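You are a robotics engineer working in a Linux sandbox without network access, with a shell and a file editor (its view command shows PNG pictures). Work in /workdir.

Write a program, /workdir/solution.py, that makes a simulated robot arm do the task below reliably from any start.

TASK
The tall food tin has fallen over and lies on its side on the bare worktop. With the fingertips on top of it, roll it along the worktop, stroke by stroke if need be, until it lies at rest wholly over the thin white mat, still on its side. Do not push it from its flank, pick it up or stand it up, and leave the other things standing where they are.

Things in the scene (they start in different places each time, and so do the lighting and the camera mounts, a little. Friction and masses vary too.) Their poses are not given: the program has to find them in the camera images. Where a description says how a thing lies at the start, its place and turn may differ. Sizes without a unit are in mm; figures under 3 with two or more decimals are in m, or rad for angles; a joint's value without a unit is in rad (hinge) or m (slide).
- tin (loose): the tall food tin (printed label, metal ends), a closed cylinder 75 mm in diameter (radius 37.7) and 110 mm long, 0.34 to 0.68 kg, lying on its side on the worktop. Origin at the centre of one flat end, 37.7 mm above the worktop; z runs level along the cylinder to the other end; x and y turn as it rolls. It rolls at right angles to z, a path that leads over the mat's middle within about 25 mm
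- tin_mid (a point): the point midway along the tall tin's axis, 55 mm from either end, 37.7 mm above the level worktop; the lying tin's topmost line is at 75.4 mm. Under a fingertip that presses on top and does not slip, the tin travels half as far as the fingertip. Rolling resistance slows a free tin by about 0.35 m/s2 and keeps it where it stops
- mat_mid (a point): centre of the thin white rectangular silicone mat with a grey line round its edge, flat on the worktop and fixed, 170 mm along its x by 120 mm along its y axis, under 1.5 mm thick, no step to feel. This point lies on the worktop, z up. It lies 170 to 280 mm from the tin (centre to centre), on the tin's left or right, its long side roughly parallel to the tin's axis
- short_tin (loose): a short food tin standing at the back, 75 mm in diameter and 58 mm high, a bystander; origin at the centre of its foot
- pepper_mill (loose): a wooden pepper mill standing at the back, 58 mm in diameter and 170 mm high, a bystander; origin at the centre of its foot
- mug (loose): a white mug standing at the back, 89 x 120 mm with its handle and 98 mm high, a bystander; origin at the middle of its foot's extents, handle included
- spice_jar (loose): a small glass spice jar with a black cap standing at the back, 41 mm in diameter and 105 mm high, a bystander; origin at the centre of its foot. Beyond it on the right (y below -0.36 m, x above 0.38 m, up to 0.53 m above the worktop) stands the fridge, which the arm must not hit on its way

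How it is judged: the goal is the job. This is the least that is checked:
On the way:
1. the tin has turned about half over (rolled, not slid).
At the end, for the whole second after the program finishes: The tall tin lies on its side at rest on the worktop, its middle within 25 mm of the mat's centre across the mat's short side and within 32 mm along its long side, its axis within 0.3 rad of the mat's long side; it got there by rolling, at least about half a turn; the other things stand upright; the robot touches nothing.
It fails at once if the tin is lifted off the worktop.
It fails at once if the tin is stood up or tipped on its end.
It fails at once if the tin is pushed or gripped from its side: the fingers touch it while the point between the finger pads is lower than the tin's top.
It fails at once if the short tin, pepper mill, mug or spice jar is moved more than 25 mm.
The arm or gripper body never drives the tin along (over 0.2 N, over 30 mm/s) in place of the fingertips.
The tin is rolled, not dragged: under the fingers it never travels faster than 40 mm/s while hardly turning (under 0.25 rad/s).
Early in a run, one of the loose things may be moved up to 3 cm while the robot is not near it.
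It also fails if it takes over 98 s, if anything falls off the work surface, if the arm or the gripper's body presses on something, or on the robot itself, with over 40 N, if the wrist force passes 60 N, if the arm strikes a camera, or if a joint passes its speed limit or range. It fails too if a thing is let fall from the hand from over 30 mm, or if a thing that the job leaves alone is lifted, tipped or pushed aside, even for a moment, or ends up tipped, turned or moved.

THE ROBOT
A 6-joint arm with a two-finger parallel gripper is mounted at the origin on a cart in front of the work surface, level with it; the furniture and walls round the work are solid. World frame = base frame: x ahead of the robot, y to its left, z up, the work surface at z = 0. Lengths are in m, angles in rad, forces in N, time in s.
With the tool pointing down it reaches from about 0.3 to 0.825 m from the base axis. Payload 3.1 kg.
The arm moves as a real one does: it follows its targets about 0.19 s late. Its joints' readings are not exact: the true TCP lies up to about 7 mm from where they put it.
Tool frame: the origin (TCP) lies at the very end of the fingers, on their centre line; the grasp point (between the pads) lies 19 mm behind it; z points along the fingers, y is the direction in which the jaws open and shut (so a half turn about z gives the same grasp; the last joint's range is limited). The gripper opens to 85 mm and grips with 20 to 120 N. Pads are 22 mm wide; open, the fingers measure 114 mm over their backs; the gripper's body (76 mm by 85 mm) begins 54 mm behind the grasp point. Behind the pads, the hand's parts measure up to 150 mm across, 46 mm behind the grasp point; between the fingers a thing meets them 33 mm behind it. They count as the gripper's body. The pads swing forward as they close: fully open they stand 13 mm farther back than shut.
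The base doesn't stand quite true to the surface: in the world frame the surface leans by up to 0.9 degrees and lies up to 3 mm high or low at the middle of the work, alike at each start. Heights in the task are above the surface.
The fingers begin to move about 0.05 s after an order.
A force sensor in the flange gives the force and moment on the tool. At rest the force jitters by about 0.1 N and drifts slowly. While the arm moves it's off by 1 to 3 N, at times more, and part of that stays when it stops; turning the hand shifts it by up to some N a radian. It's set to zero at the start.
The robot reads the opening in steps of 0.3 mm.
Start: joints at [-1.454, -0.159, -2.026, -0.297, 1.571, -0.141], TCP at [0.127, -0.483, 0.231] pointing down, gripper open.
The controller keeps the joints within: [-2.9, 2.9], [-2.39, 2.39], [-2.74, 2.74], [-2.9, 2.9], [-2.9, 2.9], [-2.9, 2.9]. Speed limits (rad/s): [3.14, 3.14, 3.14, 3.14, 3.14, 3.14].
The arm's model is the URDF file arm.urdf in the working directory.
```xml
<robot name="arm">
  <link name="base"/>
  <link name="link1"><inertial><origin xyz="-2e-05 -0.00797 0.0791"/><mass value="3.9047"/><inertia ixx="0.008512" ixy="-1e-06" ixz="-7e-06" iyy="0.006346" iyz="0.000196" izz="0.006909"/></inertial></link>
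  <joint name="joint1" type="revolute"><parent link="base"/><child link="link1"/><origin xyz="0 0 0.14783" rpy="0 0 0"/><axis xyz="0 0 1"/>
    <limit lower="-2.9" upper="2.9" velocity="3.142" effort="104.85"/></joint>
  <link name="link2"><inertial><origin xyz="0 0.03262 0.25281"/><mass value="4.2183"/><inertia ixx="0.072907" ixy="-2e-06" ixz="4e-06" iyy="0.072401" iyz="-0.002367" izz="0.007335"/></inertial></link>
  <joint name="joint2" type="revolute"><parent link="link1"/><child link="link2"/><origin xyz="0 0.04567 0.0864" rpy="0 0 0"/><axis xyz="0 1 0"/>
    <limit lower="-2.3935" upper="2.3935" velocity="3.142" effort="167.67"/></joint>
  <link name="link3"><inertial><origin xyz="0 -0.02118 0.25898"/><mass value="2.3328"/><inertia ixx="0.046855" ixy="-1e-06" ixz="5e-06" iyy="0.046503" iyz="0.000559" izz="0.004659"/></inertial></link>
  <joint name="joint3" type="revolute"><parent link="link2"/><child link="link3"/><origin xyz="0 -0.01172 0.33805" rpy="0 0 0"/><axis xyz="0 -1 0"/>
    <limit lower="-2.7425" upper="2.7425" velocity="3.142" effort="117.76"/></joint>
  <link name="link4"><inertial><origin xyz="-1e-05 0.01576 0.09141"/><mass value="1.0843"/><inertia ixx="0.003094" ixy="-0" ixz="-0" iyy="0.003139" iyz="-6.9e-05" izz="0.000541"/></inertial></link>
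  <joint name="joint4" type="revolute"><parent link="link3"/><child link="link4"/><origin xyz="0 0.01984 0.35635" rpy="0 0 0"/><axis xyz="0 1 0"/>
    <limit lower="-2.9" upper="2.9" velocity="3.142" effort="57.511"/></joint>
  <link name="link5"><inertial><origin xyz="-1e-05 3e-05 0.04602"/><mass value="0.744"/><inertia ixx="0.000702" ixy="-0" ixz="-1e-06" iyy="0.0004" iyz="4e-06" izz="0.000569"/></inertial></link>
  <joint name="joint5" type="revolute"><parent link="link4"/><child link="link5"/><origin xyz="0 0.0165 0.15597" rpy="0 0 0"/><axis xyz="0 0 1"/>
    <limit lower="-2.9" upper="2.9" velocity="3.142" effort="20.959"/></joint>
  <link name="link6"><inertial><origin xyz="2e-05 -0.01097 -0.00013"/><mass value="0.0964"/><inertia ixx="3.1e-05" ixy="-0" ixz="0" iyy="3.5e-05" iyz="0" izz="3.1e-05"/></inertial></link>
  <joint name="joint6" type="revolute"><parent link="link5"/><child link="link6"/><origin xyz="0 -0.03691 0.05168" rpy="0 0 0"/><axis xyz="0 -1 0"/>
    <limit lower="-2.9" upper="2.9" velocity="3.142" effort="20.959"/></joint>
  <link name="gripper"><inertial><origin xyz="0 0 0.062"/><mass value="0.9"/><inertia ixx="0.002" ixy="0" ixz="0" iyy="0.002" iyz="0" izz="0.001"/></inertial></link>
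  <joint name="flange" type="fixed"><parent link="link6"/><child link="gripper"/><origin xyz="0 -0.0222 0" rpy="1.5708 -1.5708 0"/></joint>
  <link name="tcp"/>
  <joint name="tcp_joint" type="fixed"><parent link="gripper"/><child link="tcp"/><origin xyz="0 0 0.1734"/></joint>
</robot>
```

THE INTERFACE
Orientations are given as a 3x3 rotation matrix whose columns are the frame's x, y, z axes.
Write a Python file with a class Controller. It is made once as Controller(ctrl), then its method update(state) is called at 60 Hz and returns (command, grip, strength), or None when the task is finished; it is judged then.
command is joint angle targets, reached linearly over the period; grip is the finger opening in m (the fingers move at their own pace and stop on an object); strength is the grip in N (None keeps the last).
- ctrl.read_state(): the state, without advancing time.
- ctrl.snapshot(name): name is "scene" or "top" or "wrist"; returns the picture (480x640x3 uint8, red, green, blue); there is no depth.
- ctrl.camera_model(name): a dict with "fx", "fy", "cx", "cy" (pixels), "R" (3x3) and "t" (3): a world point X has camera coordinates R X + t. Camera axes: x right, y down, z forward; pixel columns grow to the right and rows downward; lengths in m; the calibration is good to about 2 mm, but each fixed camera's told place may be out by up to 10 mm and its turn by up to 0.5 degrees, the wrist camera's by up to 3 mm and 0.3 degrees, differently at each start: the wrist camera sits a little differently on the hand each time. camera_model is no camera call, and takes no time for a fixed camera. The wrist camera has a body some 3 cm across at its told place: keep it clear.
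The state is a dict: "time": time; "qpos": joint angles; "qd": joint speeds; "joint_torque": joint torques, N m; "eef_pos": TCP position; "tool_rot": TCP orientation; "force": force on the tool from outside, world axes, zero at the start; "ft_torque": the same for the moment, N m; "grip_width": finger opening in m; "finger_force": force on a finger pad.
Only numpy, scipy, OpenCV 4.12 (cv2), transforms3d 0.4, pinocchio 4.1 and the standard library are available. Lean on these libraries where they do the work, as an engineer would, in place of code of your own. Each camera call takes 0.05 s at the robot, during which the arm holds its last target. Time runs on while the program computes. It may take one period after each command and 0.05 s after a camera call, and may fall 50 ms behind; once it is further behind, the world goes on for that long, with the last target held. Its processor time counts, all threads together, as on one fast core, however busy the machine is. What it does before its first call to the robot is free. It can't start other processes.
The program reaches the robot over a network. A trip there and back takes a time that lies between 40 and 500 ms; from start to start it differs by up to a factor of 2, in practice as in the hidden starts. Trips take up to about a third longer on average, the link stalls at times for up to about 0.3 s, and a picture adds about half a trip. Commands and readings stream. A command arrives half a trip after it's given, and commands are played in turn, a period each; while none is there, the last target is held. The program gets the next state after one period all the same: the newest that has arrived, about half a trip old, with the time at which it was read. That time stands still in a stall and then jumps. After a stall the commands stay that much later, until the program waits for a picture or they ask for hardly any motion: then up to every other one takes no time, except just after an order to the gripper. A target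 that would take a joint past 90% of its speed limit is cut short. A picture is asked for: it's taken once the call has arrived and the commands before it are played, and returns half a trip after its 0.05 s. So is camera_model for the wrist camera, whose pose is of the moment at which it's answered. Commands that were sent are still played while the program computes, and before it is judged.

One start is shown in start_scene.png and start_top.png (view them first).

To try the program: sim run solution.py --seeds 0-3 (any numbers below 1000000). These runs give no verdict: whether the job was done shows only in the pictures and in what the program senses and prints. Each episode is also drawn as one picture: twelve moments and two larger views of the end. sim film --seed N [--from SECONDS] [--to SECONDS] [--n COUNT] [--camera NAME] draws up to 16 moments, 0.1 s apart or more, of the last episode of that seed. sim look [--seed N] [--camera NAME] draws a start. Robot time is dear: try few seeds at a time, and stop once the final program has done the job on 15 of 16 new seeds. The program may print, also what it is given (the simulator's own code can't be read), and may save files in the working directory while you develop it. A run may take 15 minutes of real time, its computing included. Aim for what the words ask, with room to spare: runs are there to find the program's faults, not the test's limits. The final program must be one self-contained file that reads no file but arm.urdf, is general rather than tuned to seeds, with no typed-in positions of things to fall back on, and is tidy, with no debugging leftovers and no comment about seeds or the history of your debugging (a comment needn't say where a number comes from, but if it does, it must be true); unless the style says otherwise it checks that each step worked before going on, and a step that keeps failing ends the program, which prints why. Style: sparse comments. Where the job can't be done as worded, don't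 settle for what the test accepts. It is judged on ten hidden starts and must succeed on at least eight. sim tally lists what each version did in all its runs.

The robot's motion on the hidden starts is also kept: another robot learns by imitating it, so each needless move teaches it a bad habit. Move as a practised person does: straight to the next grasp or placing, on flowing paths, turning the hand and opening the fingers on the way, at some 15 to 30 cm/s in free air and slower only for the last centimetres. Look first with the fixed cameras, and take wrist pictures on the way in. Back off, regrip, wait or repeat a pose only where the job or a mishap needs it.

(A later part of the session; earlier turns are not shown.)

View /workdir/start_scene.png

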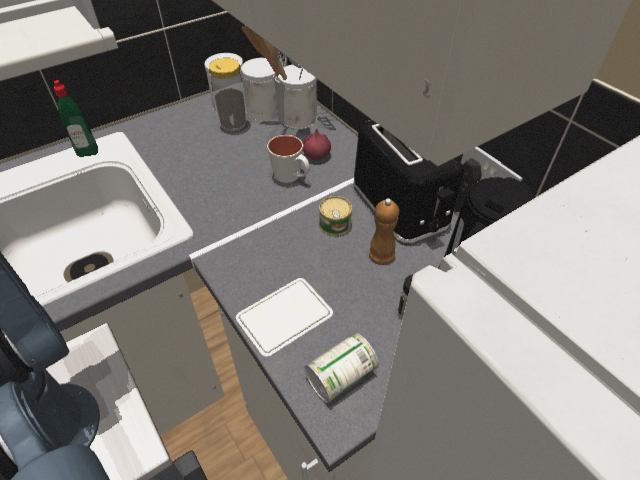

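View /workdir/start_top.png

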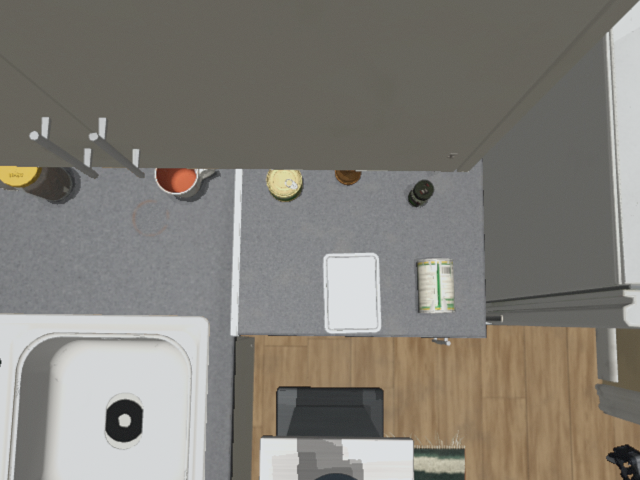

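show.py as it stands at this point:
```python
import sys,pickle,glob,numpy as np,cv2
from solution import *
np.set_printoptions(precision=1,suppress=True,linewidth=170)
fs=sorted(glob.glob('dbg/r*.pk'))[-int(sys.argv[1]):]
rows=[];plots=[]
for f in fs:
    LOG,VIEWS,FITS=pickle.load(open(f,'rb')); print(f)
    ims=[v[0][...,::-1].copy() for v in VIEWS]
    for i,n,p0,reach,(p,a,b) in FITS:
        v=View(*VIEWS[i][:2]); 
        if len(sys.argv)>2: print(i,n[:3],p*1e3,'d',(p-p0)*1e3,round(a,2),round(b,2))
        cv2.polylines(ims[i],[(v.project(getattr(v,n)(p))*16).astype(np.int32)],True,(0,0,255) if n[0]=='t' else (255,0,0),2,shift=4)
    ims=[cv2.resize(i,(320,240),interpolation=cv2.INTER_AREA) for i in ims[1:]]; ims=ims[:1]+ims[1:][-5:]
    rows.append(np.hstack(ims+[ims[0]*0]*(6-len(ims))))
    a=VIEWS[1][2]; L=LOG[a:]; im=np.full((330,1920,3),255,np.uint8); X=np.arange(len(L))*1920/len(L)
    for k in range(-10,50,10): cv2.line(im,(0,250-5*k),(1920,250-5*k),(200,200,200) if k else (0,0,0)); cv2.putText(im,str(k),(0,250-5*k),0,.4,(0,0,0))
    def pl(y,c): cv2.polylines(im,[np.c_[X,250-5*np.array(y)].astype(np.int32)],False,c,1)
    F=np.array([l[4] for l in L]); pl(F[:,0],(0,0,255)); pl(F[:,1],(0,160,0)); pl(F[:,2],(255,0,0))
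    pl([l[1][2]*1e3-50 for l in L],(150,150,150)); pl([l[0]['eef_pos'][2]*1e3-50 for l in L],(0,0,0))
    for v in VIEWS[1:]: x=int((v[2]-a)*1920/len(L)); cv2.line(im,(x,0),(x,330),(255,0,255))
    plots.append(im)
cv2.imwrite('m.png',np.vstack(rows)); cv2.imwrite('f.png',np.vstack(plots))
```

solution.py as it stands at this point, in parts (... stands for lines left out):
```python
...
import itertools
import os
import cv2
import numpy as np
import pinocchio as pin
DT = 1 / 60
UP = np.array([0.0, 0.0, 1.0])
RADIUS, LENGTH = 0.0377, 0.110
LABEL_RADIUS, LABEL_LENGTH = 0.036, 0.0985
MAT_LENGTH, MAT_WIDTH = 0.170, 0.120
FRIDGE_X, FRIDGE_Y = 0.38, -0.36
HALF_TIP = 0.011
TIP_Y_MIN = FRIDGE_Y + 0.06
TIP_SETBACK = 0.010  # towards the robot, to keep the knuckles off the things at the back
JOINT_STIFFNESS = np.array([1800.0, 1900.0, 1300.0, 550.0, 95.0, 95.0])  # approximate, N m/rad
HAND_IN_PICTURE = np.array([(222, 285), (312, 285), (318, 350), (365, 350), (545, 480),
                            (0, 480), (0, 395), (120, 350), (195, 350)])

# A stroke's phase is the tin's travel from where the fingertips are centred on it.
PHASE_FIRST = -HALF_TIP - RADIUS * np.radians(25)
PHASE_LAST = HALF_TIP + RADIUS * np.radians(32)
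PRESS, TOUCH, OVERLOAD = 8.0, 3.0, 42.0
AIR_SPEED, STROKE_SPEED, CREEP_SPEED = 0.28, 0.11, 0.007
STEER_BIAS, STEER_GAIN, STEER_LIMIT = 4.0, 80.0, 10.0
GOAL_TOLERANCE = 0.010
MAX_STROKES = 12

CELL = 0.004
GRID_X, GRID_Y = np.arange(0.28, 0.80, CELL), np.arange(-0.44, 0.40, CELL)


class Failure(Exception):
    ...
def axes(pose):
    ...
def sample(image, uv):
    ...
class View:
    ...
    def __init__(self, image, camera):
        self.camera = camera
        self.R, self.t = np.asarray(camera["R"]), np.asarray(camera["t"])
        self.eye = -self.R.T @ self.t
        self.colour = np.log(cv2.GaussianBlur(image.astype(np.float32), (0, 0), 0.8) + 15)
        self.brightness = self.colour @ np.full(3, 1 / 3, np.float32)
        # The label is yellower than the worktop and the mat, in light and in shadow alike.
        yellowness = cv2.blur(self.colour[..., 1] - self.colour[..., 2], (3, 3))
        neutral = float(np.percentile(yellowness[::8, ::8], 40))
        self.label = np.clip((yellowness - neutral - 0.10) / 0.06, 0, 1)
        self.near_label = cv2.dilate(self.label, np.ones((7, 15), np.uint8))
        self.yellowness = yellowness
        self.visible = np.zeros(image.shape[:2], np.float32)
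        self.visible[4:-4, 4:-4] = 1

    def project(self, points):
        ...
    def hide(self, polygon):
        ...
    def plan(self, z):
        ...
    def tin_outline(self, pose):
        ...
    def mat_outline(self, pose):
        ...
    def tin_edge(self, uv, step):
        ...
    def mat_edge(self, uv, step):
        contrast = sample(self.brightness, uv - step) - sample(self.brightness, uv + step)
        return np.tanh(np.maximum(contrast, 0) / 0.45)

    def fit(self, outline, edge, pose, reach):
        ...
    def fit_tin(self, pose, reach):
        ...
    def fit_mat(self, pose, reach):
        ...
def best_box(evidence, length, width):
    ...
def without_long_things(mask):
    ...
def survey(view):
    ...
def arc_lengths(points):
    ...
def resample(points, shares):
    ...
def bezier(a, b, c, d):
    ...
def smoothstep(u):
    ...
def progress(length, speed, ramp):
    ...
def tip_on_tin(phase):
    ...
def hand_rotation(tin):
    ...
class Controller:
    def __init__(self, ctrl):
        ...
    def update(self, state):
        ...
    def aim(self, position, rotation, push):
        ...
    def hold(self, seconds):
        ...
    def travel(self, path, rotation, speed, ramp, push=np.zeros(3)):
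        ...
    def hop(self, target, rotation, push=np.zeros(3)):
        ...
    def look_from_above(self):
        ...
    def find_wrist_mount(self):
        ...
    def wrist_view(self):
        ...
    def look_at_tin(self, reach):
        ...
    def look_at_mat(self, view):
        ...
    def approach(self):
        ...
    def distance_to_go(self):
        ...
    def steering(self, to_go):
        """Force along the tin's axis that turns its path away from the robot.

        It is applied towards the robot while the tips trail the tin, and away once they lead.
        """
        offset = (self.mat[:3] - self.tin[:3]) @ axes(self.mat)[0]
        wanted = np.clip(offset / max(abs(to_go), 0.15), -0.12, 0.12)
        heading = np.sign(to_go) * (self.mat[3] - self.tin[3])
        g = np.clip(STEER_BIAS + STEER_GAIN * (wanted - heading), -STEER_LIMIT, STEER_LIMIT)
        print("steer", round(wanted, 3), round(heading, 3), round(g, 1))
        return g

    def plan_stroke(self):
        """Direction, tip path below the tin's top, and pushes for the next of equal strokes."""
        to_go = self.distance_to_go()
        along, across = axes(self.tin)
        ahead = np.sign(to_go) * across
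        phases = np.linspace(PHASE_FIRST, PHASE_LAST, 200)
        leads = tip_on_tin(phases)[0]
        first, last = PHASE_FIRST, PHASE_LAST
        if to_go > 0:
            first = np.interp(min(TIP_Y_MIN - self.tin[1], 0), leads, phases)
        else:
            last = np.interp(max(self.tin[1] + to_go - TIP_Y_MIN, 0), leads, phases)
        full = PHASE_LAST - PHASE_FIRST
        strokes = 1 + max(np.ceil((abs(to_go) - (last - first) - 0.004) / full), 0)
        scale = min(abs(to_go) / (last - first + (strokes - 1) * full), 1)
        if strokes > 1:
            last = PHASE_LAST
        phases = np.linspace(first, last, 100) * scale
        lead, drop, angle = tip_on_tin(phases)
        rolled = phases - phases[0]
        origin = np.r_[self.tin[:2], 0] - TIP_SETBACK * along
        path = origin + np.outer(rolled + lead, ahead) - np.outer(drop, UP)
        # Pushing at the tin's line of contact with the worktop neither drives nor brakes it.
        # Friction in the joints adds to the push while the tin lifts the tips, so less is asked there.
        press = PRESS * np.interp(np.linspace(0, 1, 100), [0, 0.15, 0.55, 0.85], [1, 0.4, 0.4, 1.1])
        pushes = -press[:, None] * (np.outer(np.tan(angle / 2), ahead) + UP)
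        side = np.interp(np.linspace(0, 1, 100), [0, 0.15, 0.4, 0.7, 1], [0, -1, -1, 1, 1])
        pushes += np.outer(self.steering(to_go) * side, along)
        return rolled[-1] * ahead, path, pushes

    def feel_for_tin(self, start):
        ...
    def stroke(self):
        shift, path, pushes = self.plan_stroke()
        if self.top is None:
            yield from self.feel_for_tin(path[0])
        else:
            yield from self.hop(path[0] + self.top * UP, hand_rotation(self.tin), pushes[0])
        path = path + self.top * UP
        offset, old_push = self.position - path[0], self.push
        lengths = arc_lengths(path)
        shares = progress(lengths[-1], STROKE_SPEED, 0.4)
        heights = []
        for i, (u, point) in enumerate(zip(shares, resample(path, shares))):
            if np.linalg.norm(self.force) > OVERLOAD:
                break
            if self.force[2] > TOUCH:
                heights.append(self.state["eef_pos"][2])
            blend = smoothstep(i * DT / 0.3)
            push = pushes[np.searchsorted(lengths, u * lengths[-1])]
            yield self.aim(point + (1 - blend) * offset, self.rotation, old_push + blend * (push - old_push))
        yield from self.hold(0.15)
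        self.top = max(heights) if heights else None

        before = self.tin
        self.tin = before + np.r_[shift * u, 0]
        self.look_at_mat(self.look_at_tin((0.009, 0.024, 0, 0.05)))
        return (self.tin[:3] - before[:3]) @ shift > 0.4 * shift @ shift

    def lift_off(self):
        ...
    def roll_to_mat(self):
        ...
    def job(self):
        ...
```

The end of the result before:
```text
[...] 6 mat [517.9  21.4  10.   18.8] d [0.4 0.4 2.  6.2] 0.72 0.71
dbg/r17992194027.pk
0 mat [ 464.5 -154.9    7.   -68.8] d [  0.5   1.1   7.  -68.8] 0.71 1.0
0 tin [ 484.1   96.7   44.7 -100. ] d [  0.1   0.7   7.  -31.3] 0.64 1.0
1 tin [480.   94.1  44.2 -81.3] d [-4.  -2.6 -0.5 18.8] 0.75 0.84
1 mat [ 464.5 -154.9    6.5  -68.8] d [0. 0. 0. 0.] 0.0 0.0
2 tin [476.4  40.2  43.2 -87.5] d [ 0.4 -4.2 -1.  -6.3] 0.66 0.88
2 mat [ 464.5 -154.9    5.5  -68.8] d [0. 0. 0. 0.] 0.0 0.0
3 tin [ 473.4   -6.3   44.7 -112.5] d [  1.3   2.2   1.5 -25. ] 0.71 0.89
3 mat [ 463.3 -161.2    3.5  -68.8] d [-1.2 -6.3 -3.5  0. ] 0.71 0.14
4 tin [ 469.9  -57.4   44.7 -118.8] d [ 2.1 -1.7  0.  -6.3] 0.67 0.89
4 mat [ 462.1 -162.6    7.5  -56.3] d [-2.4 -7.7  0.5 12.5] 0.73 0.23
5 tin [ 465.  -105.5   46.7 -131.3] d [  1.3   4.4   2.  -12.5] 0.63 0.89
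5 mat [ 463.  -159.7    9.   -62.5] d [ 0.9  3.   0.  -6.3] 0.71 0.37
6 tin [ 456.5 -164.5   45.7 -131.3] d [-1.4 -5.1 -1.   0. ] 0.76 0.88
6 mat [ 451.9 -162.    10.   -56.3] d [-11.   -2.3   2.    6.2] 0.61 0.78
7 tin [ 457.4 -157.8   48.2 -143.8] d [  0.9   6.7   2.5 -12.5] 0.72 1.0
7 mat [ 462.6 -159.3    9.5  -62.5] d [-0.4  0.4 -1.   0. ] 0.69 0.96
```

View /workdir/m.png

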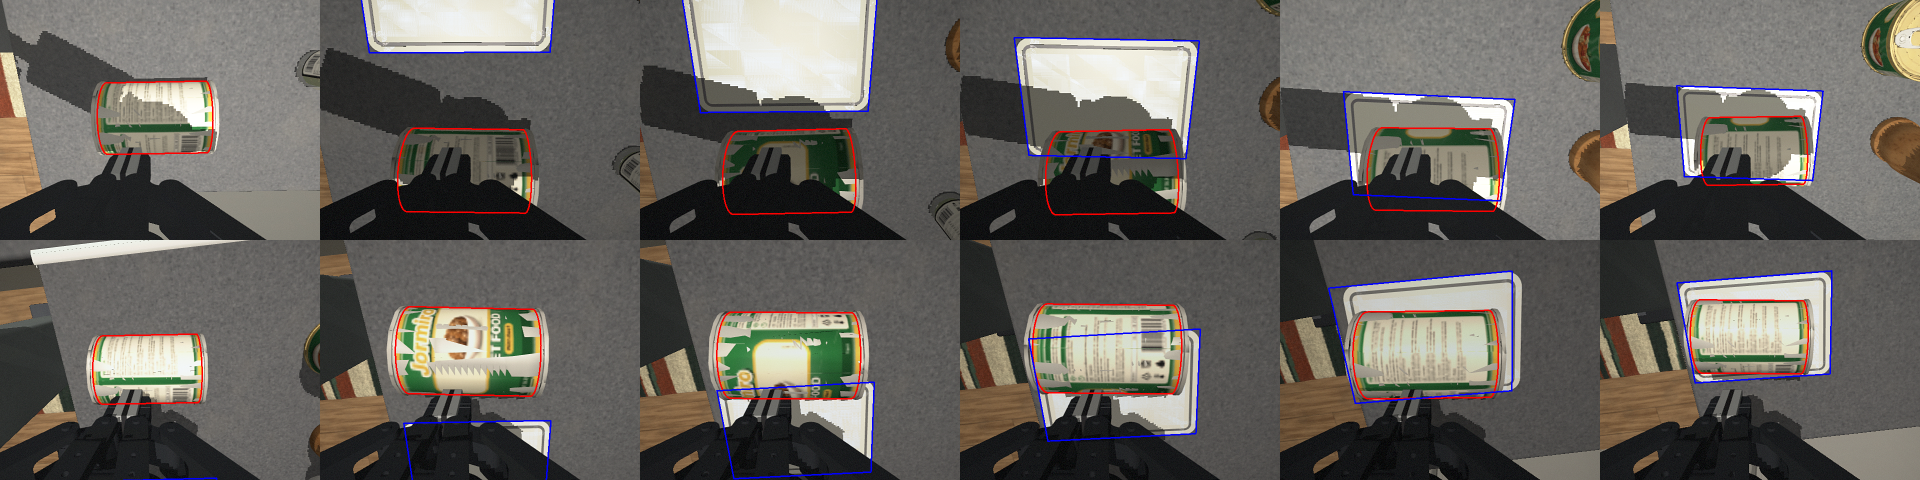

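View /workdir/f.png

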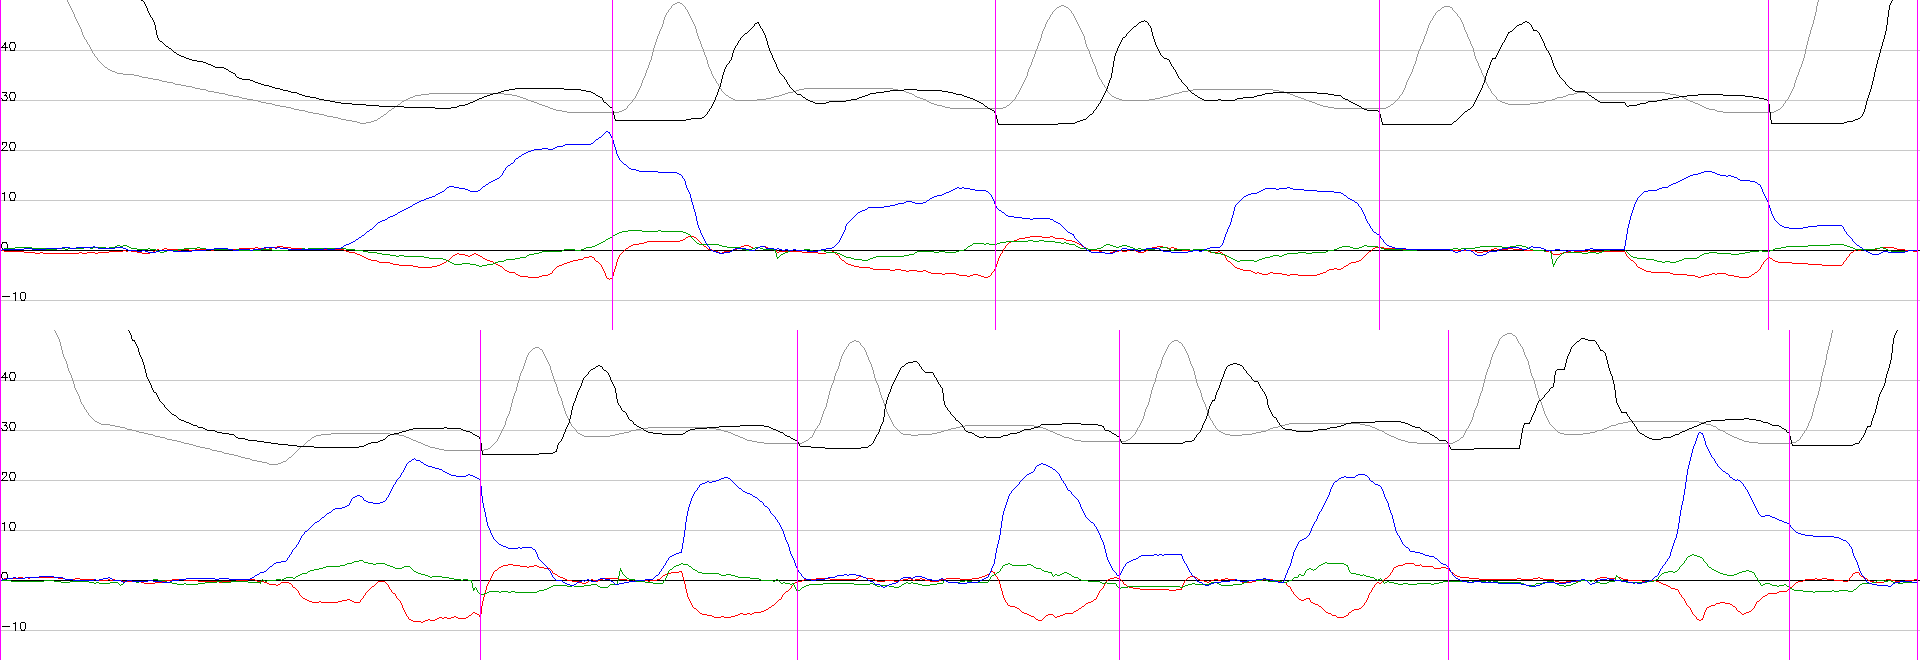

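```bash
cd /workdir; cat > t8.py <<'E'
import sys,pickle,glob
from solution import *
rows=[]
for f in sorted(glob.glob('dbg/r*.pk'))[-int(sys.argv[1]):]:
    LOG,VIEWS,FITS=pickle.load(open(f,'rb')); tins={i:r[0] for i,n,_,_,r in FITS if n[0]=='t'}; row=[]
    for k in range(1,min(len(VIEWS)-2,7)):
        L=LOG[VIEWS[k][2]:VIEWS[k+1][2]+1]; al,ac=axes(tins[k]); o=np.r_[tins[k][:2],0]
        P=np.array([l[0]['eef_pos'] for l in L])-o; C=np.array([l[1] for l in L])-o; F=np.array([l[4] for l in L])
        im=np.full((400,320,3),255,np.uint8); sg=np.sign((P[-1]-P[-30])@ac); X=lambda p:(sg*(p@ac)*1e3+40)*2.3
        def pl(p,y,c): cv2.polylines(im,[np.c_[X(p),y].astype(np.int32)],False,c,1)
        for y in range(0,400,50): cv2.line(im,(0,y),(320,y),(220,220,220))
        pl(C,100-(C[:,2]-.08)*1e4,(150,150,150));pl(P,100-(P[:,2]-.08)*1e4,(0,0,0))
        pl(C,250-(C@al+.01)*1e4,(150,200,150));pl(P,250-(P@al+.01)*1e4,(0,130,0))
        pl(P,350-F[:,2]*3,(255,0,0));pl(P,350-F@al*3,(0,0,255)); cv2.line(im,(0,0),(0,400),0)
        cv2.putText(im,'dyaw %.0f'%((tins[k+1][3]-tins[k][3])*-sg*1e3),(200,15),0,.5,0)
        row.append(im)
    rows.append(np.hstack(row+[im*0]*(6-len(row))))
cv2.imwrite('f.png',np.vstack(rows))
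E
python t8.py 4
```

View /workdir/f.png

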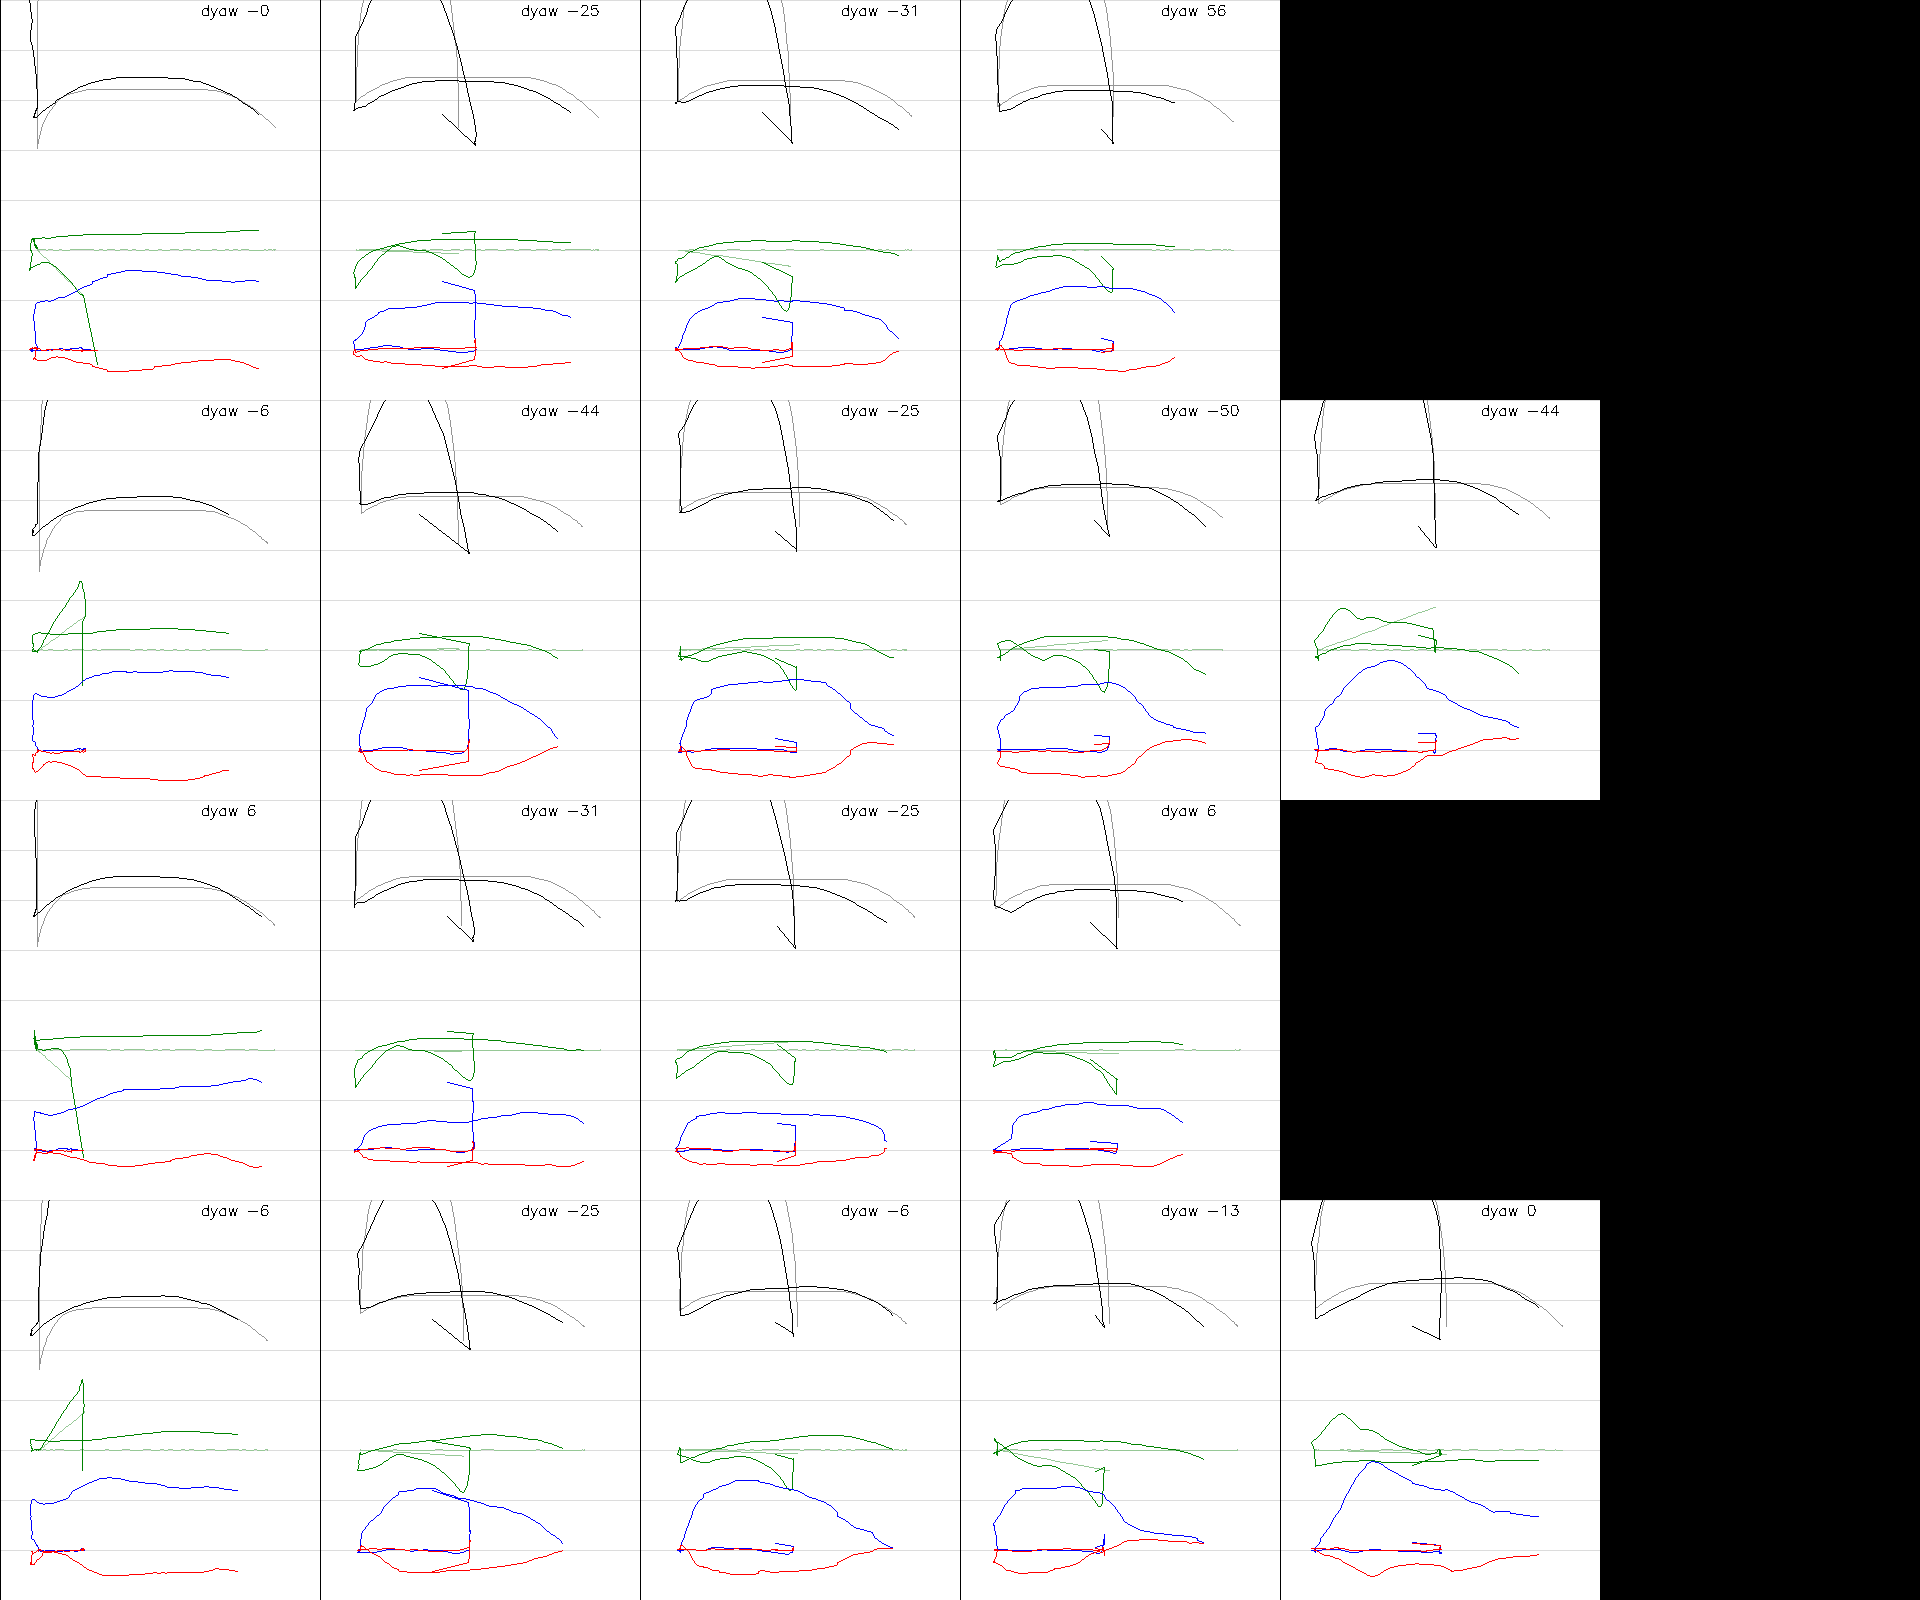

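```bash
cd /workdir; python - <<'E'
s=open('solution.py').read()
def rep(a,b):
    global s
    assert s.count(a)==1,a
    s=s.replace(a,b)
rep('''        side = np.interp(np.linspace(0, 1, 100), [0, 0.15, 0.4, 0.7, 1], [0, -1, -1, 1, 1])
        pushes += np.outer(self.steering(to_go) * side, along)
''','''        bow = smoothstep(np.interp(np.linspace(0, 1, 100), [0, 0.3, 0.65, 1], [0, 1, 1, 0]))
        path -= np.outer(self.steering(to_go) * scale * bow, along)
''')
rep('''"""Force along the tin's axis that turns its path away from the robot.

        It is applied towards the robot while the tips trail the tin, and away once they lead.
        """''','''"""How far to bow the stroke towards the robot, which turns the tin's path away from it."""''')
rep("round(g, 1))","round(g*1e3, 1))")
rep("np.clip(STEER_BIAS + STEER_GAIN * (wanted - heading), -STEER_LIMIT, STEER_LIMIT)","STRAIGHT_BOW + np.clip(STEER_GAIN * (wanted - heading), -STEER_LIMIT, STEER_LIMIT)")
rep("STEER_BIAS, STEER_GAIN, STEER_LIMIT = 4.0, 80.0, 10.0","STRAIGHT_BOW, STEER_GAIN, STEER_LIMIT = 0.002, 0.04, 0.003")
rep("[1, 0.4, 0.4, 1.1]","[1, 0.3, 0.4, 1.3]")
rep("yield from self.hold(0.15)","yield from self.hold(0.25)")
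rep("GOAL_TOLERANCE = 0.010","GOAL_TOLERANCE = 0.011")
rep("sample(self.brightness, uv - step) - sample(self.brightness, uv + step)","sample(self.unlined, uv - step) - sample(self.unlined, uv + step)")
rep('''        # The label is yellower''','''        line = 2 * int(0.0025 * camera["fx"] / self.eye[2]) + 3
        self.unlined = cv2.morphologyEx(self.brightness, cv2.MORPH_CLOSE, np.ones((line, line), np.uint8))
        # The label is yellower''')
open('solution.py','w').write(s)
E
cat > t9.py <<'E'
import sys,pickle,glob
from solution import *
m=pin.buildModelFromUrdf('arm.urdf');d=m.createData();fr=m.getFrameId('tcp')
for f in sorted(glob.glob('dbg/r*.pk'))[-int(sys.argv[1]):]:
    LOG,VIEWS,FITS=pickle.load(open(f,'rb')); L=LOG[VIEWS[1][2]:]; z=np.mean([l[0]['force'] for l in L[:10]],0); r=[]
    for l in L:
        st=l[0]; v=pin.computeFrameJacobian(m,d,st['qpos'],fr,pin.LOCAL_WORLD_ALIGNED)[:3]@st['qd']; v=st['tool_rot'].T@v
        r.append((abs(v[0])*1e3,v[1]*1e3,v[2]*1e3,st['force'][2]-z[2],st['eef_pos'][2]*1e3))
    r=np.array(r); c=r[:,3]>2.5; s=c&(r[:,0]<25)
    on=np.nonzero(c[1:]&~c[:-1])[0]
    print(f,'axial speed in contact, hardly rolling: %.0f..%.0f'%(r[s,1].min(),r[s,1].max()),'any %.0f'%abs(r[c,1]).max(),'down speed max %.0f'%r[on,2].max(),'tip z in contact %.1f..%.1f'%(r[c,4].min(),r[c,4].max()))
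E
python t9.py 4; python t3.py | head -10; cat solution.py devtail.py > dev.py; sim run dev.py --seeds 17,25,53,56; python show.py 4 v; python t9.py 4
```

View /workdir/m.png

View /workdir/f.png

```text
dbg/r17992192031.pk axial speed in contact, hardly rolling: -20..9 any 25 down speed max 27 tip z in contact 75.4..82.3
dbg/r17992192035.pk axial speed in contact, hardly rolling: -22..12 any 41 down speed max 27 tip z in contact 74.7..82.1
dbg/r17992193968.pk axial speed in contact, hardly rolling: -22..5 any 22 down speed max 21 tip z in contact 75.1..82.4
dbg/r17992194027.pk axial speed in contact, hardly rolling: -10..10 any 13 down speed max 28 tip z in contact 75.0..82.2
0.144028902053833 [[0.52 0.5  0.57 0.52]
 [0.72 0.5  0.59 0.55]
 [0.72 0.52 0.65 0.56]
 [0.75 0.53 0.65 0.56]
 [0.76 0.53 0.66 0.57]] [[52 15  8 71]
 [14 24 26 69]
 [65  1 25 15]
 [53 54 54 79]
 [45 82 64 83]]
[ 0.4793  0.0946  0.0452 -0.0813] 0.76047075 0.85 [0.484 0.096 0.13 ] 0.884589672088623
seed 17: ran (23.99 s, 0.82 s of it while the program computed)
  peaks (forces smoothed over 0.04 s; joint_speed as a share of its limit): {'wrist_N': 34.39, 'joint_speed': 0.27}
  printed:
    steer -0.1 0.019 -1.0
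    steer -0.12 -0.012 -1.0
    steer -0.042 -0.062 2.8
    steer -0.02 -0.069 4.0
    steer 0.02 -0.1 5.0
    Tin on the mat: -7 mm along and 6 mm across from its centre.
    /workdir/dbg/r17992195740.pk
seed 25: ran (18.84 s, 0.73 s of it while the program computed)
  peaks (forces smoothed over 0.04 s; joint_speed as a share of its limit): {'wrist_N': 32.28, 'joint_speed': 0.43}
  printed:
    steer -0.058 0.006 -0.6
    steer -0.016 0.031 0.1
    steer -0.027 0.037 -0.6
    steer -0.063 -0.031 0.7
    Tin on the mat: 8 mm along and 1 mm across from its centre.
    /workdir/dbg/r17992195682.pk
seed 53: ran (19.52 s, 0.82 s of it while the program computed)
  peaks (forces smoothed over 0.04 s; joint_speed as a share of its limit): {'wrist_N': 20.53, 'joint_speed': 0.29}
  printed:
    steer -0.056 -0.019 0.5
    steer -0.026 -0.05 3.0
    steer 0.017 -0.119 5.0
    steer 0.107 -0.106 5.0
    Tin on the mat: -27 mm along and -9 mm across from its centre.
    /workdir/dbg/r17992195651.pk
seed 56: ran (20.98 s, 0.76 s of it while the program computed)
  peaks (forces smoothed over 0.04 s; joint_speed as a share of its limit): {'wrist_N': 33.78, 'joint_speed': 0.27}
  printed:
    steer -0.006 0.006 1.5
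    steer -0.021 -0.013 1.7
    steer -0.004 -0.1 5.0
    steer 0.051 -0.106 5.0
    Tin on the mat: -16 mm along and -7 mm across from its centre.
    /workdir/dbg/r17992195719.pk
seed 17 drawn, picture: /workdir/pics/film_10_17.png
seed 25 drawn, picture: /workdir/pics/film_10_25.png
seed 53 drawn, picture: /workdir/pics/film_10_53.png
seed 56 drawn, picture: /workdir/pics/film_10_56.png
4 run
dbg/r17992195651.pk
0 mat [442.7 201.4   4.   75. ] d [-1.3  1.4  4.  75. ] 0.69 1.0
0 tin [468.2 -39.9  44.7  81.2] d [-3.8  0.1  7.   6.2] 0.64 1.0
1 tin [473.1 -30.5  44.7  93.8] d [ 4.9  9.4  0.  12.5] 0.62 0.82
1 mat [442.7 201.4   7.   75. ] d [0. 0. 0. 0.] 0.0 0.0
2 tin [464.4  33.7  41.7 118.8] d [-3.2  6.1 -3.  25. ] 0.8 0.55
2 mat [447.3 214.5   3.   68.8] d [ 4.7 13.1 -1.  -6.3] 0.71 0.38
3 tin [453.2  93.   42.7 187.5] d [-4.2  0.2  1.  68.7] 0.76 0.54
3 mat [447.3 214.1   5.   68.8] d [ 0.  -0.4  0.   0. ] 0.73 0.6
4 tin [435.1 151.7  40.7 175. ] d [ -6.9   0.2  -2.  -12.5] 0.67 0.54
4 mat [446.9 215.2   4.   68.8] d [-0.5  1.1  1.   0. ] 0.68 0.75
5 tin [423.4 205.4  41.2 181.2] d [-1.4 -4.8  0.5  6.2] 0.77 0.54
5 mat [448.  214.9   4.5  68.8] d [ 1.1 -0.3  1.   0. ] 0.67 0.62
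6 tin [422.  204.4  41.2 187.5] d [-1.3 -1.   0.   6.3] 0.75 0.62
6 mat [446.5 215.2   4.5  75. ] d [-1.5  0.3  1.   6.3] 0.62 0.65
dbg/r17992195682.pk
0 mat [471.3 -56.    2.5 -62.5] d [ -0.7   0.    2.5 -62.5] 0.64 1.0
0 tin [ 462.1 -259.9   41.7  -81.2] d [ -1.9   0.1   4.  -18.8] 0.61 1.0
1 tin [ 470.4 -260.2   47.7  -68.8] d [ 8.2 -0.3  6.  12.5] 0.7 0.81
1 mat [471.3 -56.   10.  -62.5] d [0. 0. 0. 0.] 0.0 0.0
2 tin [ 473.7 -206.7   49.2  -93.8] d [ -0.2   2.7   1.5 -25. ] 0.71 0.56
2 mat [480.8 -53.9   8.  -62.5] d [ 9.5  2.  -3.5  0. ] 0.74 0.46
3 tin [ 478.6 -154.    49.7 -100. ] d [ 0.2  1.9  0.5 -6.2] 0.52 0.53
3 mat [480.9 -52.4   7.5 -62.5] d [ 0.1  1.5 -4.5  0. ] 0.76 0.66
4 tin [ 487.7 -101.6   45.2  -31.2] d [ 4.   1.9 -4.5 68.8] 0.66 0.59
4 mat [481.2 -53.6   7.5 -62.5] d [ 0.3 -1.1  0.   0. ] 0.7 0.75
5 tin [490.3 -53.4  45.2 -43.8] d [  1.1   0.7   0.  -12.5] 0.75 0.58
5 mat [481.6 -52.9   7.5 -62.5] d [0.4 0.7 0.  0. ] 0.65 0.67
6 tin [490.  -52.6  46.7 -12.5] d [-0.4  0.8  1.5 31.2] 0.82 0.7
6 mat [481.6 -52.9   9.  -62.5] d [0. 0. 0. 0.] 0.7 0.72
dbg/r17992195719.pk
0 mat [577.  -94.2   7.   31.3] d [ 1.   1.8  7.  31.3] 0.7 1.0
0 tin [574.5 102.8  38.7  12.5] d [ -1.5  -1.2   1.  -18.8] 0.64 1.0
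1 tin [571.7 115.6  43.7  37.5] d [-2.8 12.7  5.  25. ] 0.66 0.87
1 mat [577.  -94.2   6.   31.3] d [0. 0. 0. 0.] 0.0 0.0
2 tin [575.5  55.7  43.2  18.8] d [  1.8  -7.4  -0.5 -18.8] 0.62 0.89
2 mat [577.5 -83.3   5.5  37.5] d [ 0.4 10.9  0.   6.3] 0.54 0.25
3 tin [574.4  14.3  43.2 -56.2] d [ -2.1   8.5   0.  -75. ] 0.69 0.9
3 mat [578.7 -98.7   6.   43.8] d [ 1.6 -4.5  0.5 12.5] 0.75 0.26
4 tin [568.6 -41.9  44.2 -62.5] d [-2.6  0.5  1.  -6.2] 0.61 0.9
4 mat [578.  -83.3   6.5  37.5] d [-0.7 15.4  0.  -6.2] 0.64 0.4
5 tin [561.5 -94.2  45.2 -68.7] d [-3.4  5.1  1.  -6.2] 0.59 0.9
5 mat [578.  -83.7   6.5  37.5] d [-0.7 15.  -1.  -6.2] 0.67 0.62
6 tin [562.2 -90.1  46.2 -68.7] d [0.7 4.1 1.  0. ] 0.63 1.0
6 mat [578.4 -82.9   8.   37.5] d [ 0.3  0.8 -0.5  0. ] 0.67 0.76
dbg/r17992195740.pk
0 mat [ 467.6 -268.7    3.   -25. ] d [ -0.4  -0.7   3.  -25. ] 0.68 1.0
0 tin [483.2 -37.5  36.7 -31.2] d [-0.8 -1.5 -1.  -6.2] 0.59 1.0
1 tin [496.2 -40.5  47.7  -6.2] d [13. -3. 11. 25.] 0.74 0.79
1 mat [ 467.6 -268.7   10.   -25. ] d [0. 0. 0. 0.] 0.0 0.0
2 tin [ 497.4 -102.4   47.7  -37.5] d [  1.5  -4.6   0.  -31.2] 0.66 0.89
2 mat [ 467.6 -268.7   10.   -25. ] d [0. 0. 0. 0.] 0.0 0.0
3 tin [ 492.9 -140.9   48.2  -87.5] d [ -2.4  17.4   0.5 -50. ] 0.7 1.0
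3 mat [ 483.3 -274.4   10.   -25. ] d [15.6 -5.6 -0.5  0. ] 0.7 0.33
4 tin [ 487.9 -193.7   48.7  -93.8] d [-1.  -6.7  0.5 -6.3] 0.67 0.89
4 mat [ 482.  -309.2   11.   -25. ] d [ -1.3 -34.9   0.    0. ] 0.69 0.21
5 tin [ 481.8 -226.9   51.7 -125. ] d [ -1.7  13.7   3.  -31.3] 0.76 0.9
5 mat [ 483.6 -274.8   11.5  -25. ] d [ 1.6 34.5 -2.5  0. ] 0.68 0.36
6 tin [ 475.  -277.9   49.2  -93.8] d [-0.8 -3.3 -2.5 31.2] 0.57 0.88
6 mat [ 482.9 -274.8   11.   -25. ] d [-0.7  0.  -0.5  0. ] 0.7 0.63
7 tin [ 477.1 -267.5   51.7 -106.3] d [  2.1  10.3   2.5 -12.5] 0.59 1.0
7 mat [ 483.6 -273.6   12.5  -18.8] d [ 0.8  1.1 -1.5  6.2] 0.67 0.83
dbg/r17992195651.pk axial speed in contact, hardly rolling: -19..7 any 24 down speed max 38 tip z in contact 69.6..81.1
dbg/r17992195682.pk axial speed in contact, hardly rolling: -13..6 any 19 down speed max 24 tip z in contact 76.8..94.2
dbg/r17992195719.pk axial speed in contact, hardly rolling: -47..22 any 47 down speed max 36 tip z in contact 71.9..81.5
dbg/r17992195740.pk axial speed in contact, hardly rolling: -51..22 any 53 down speed max 50 tip z in contact 73.3..83.4
```

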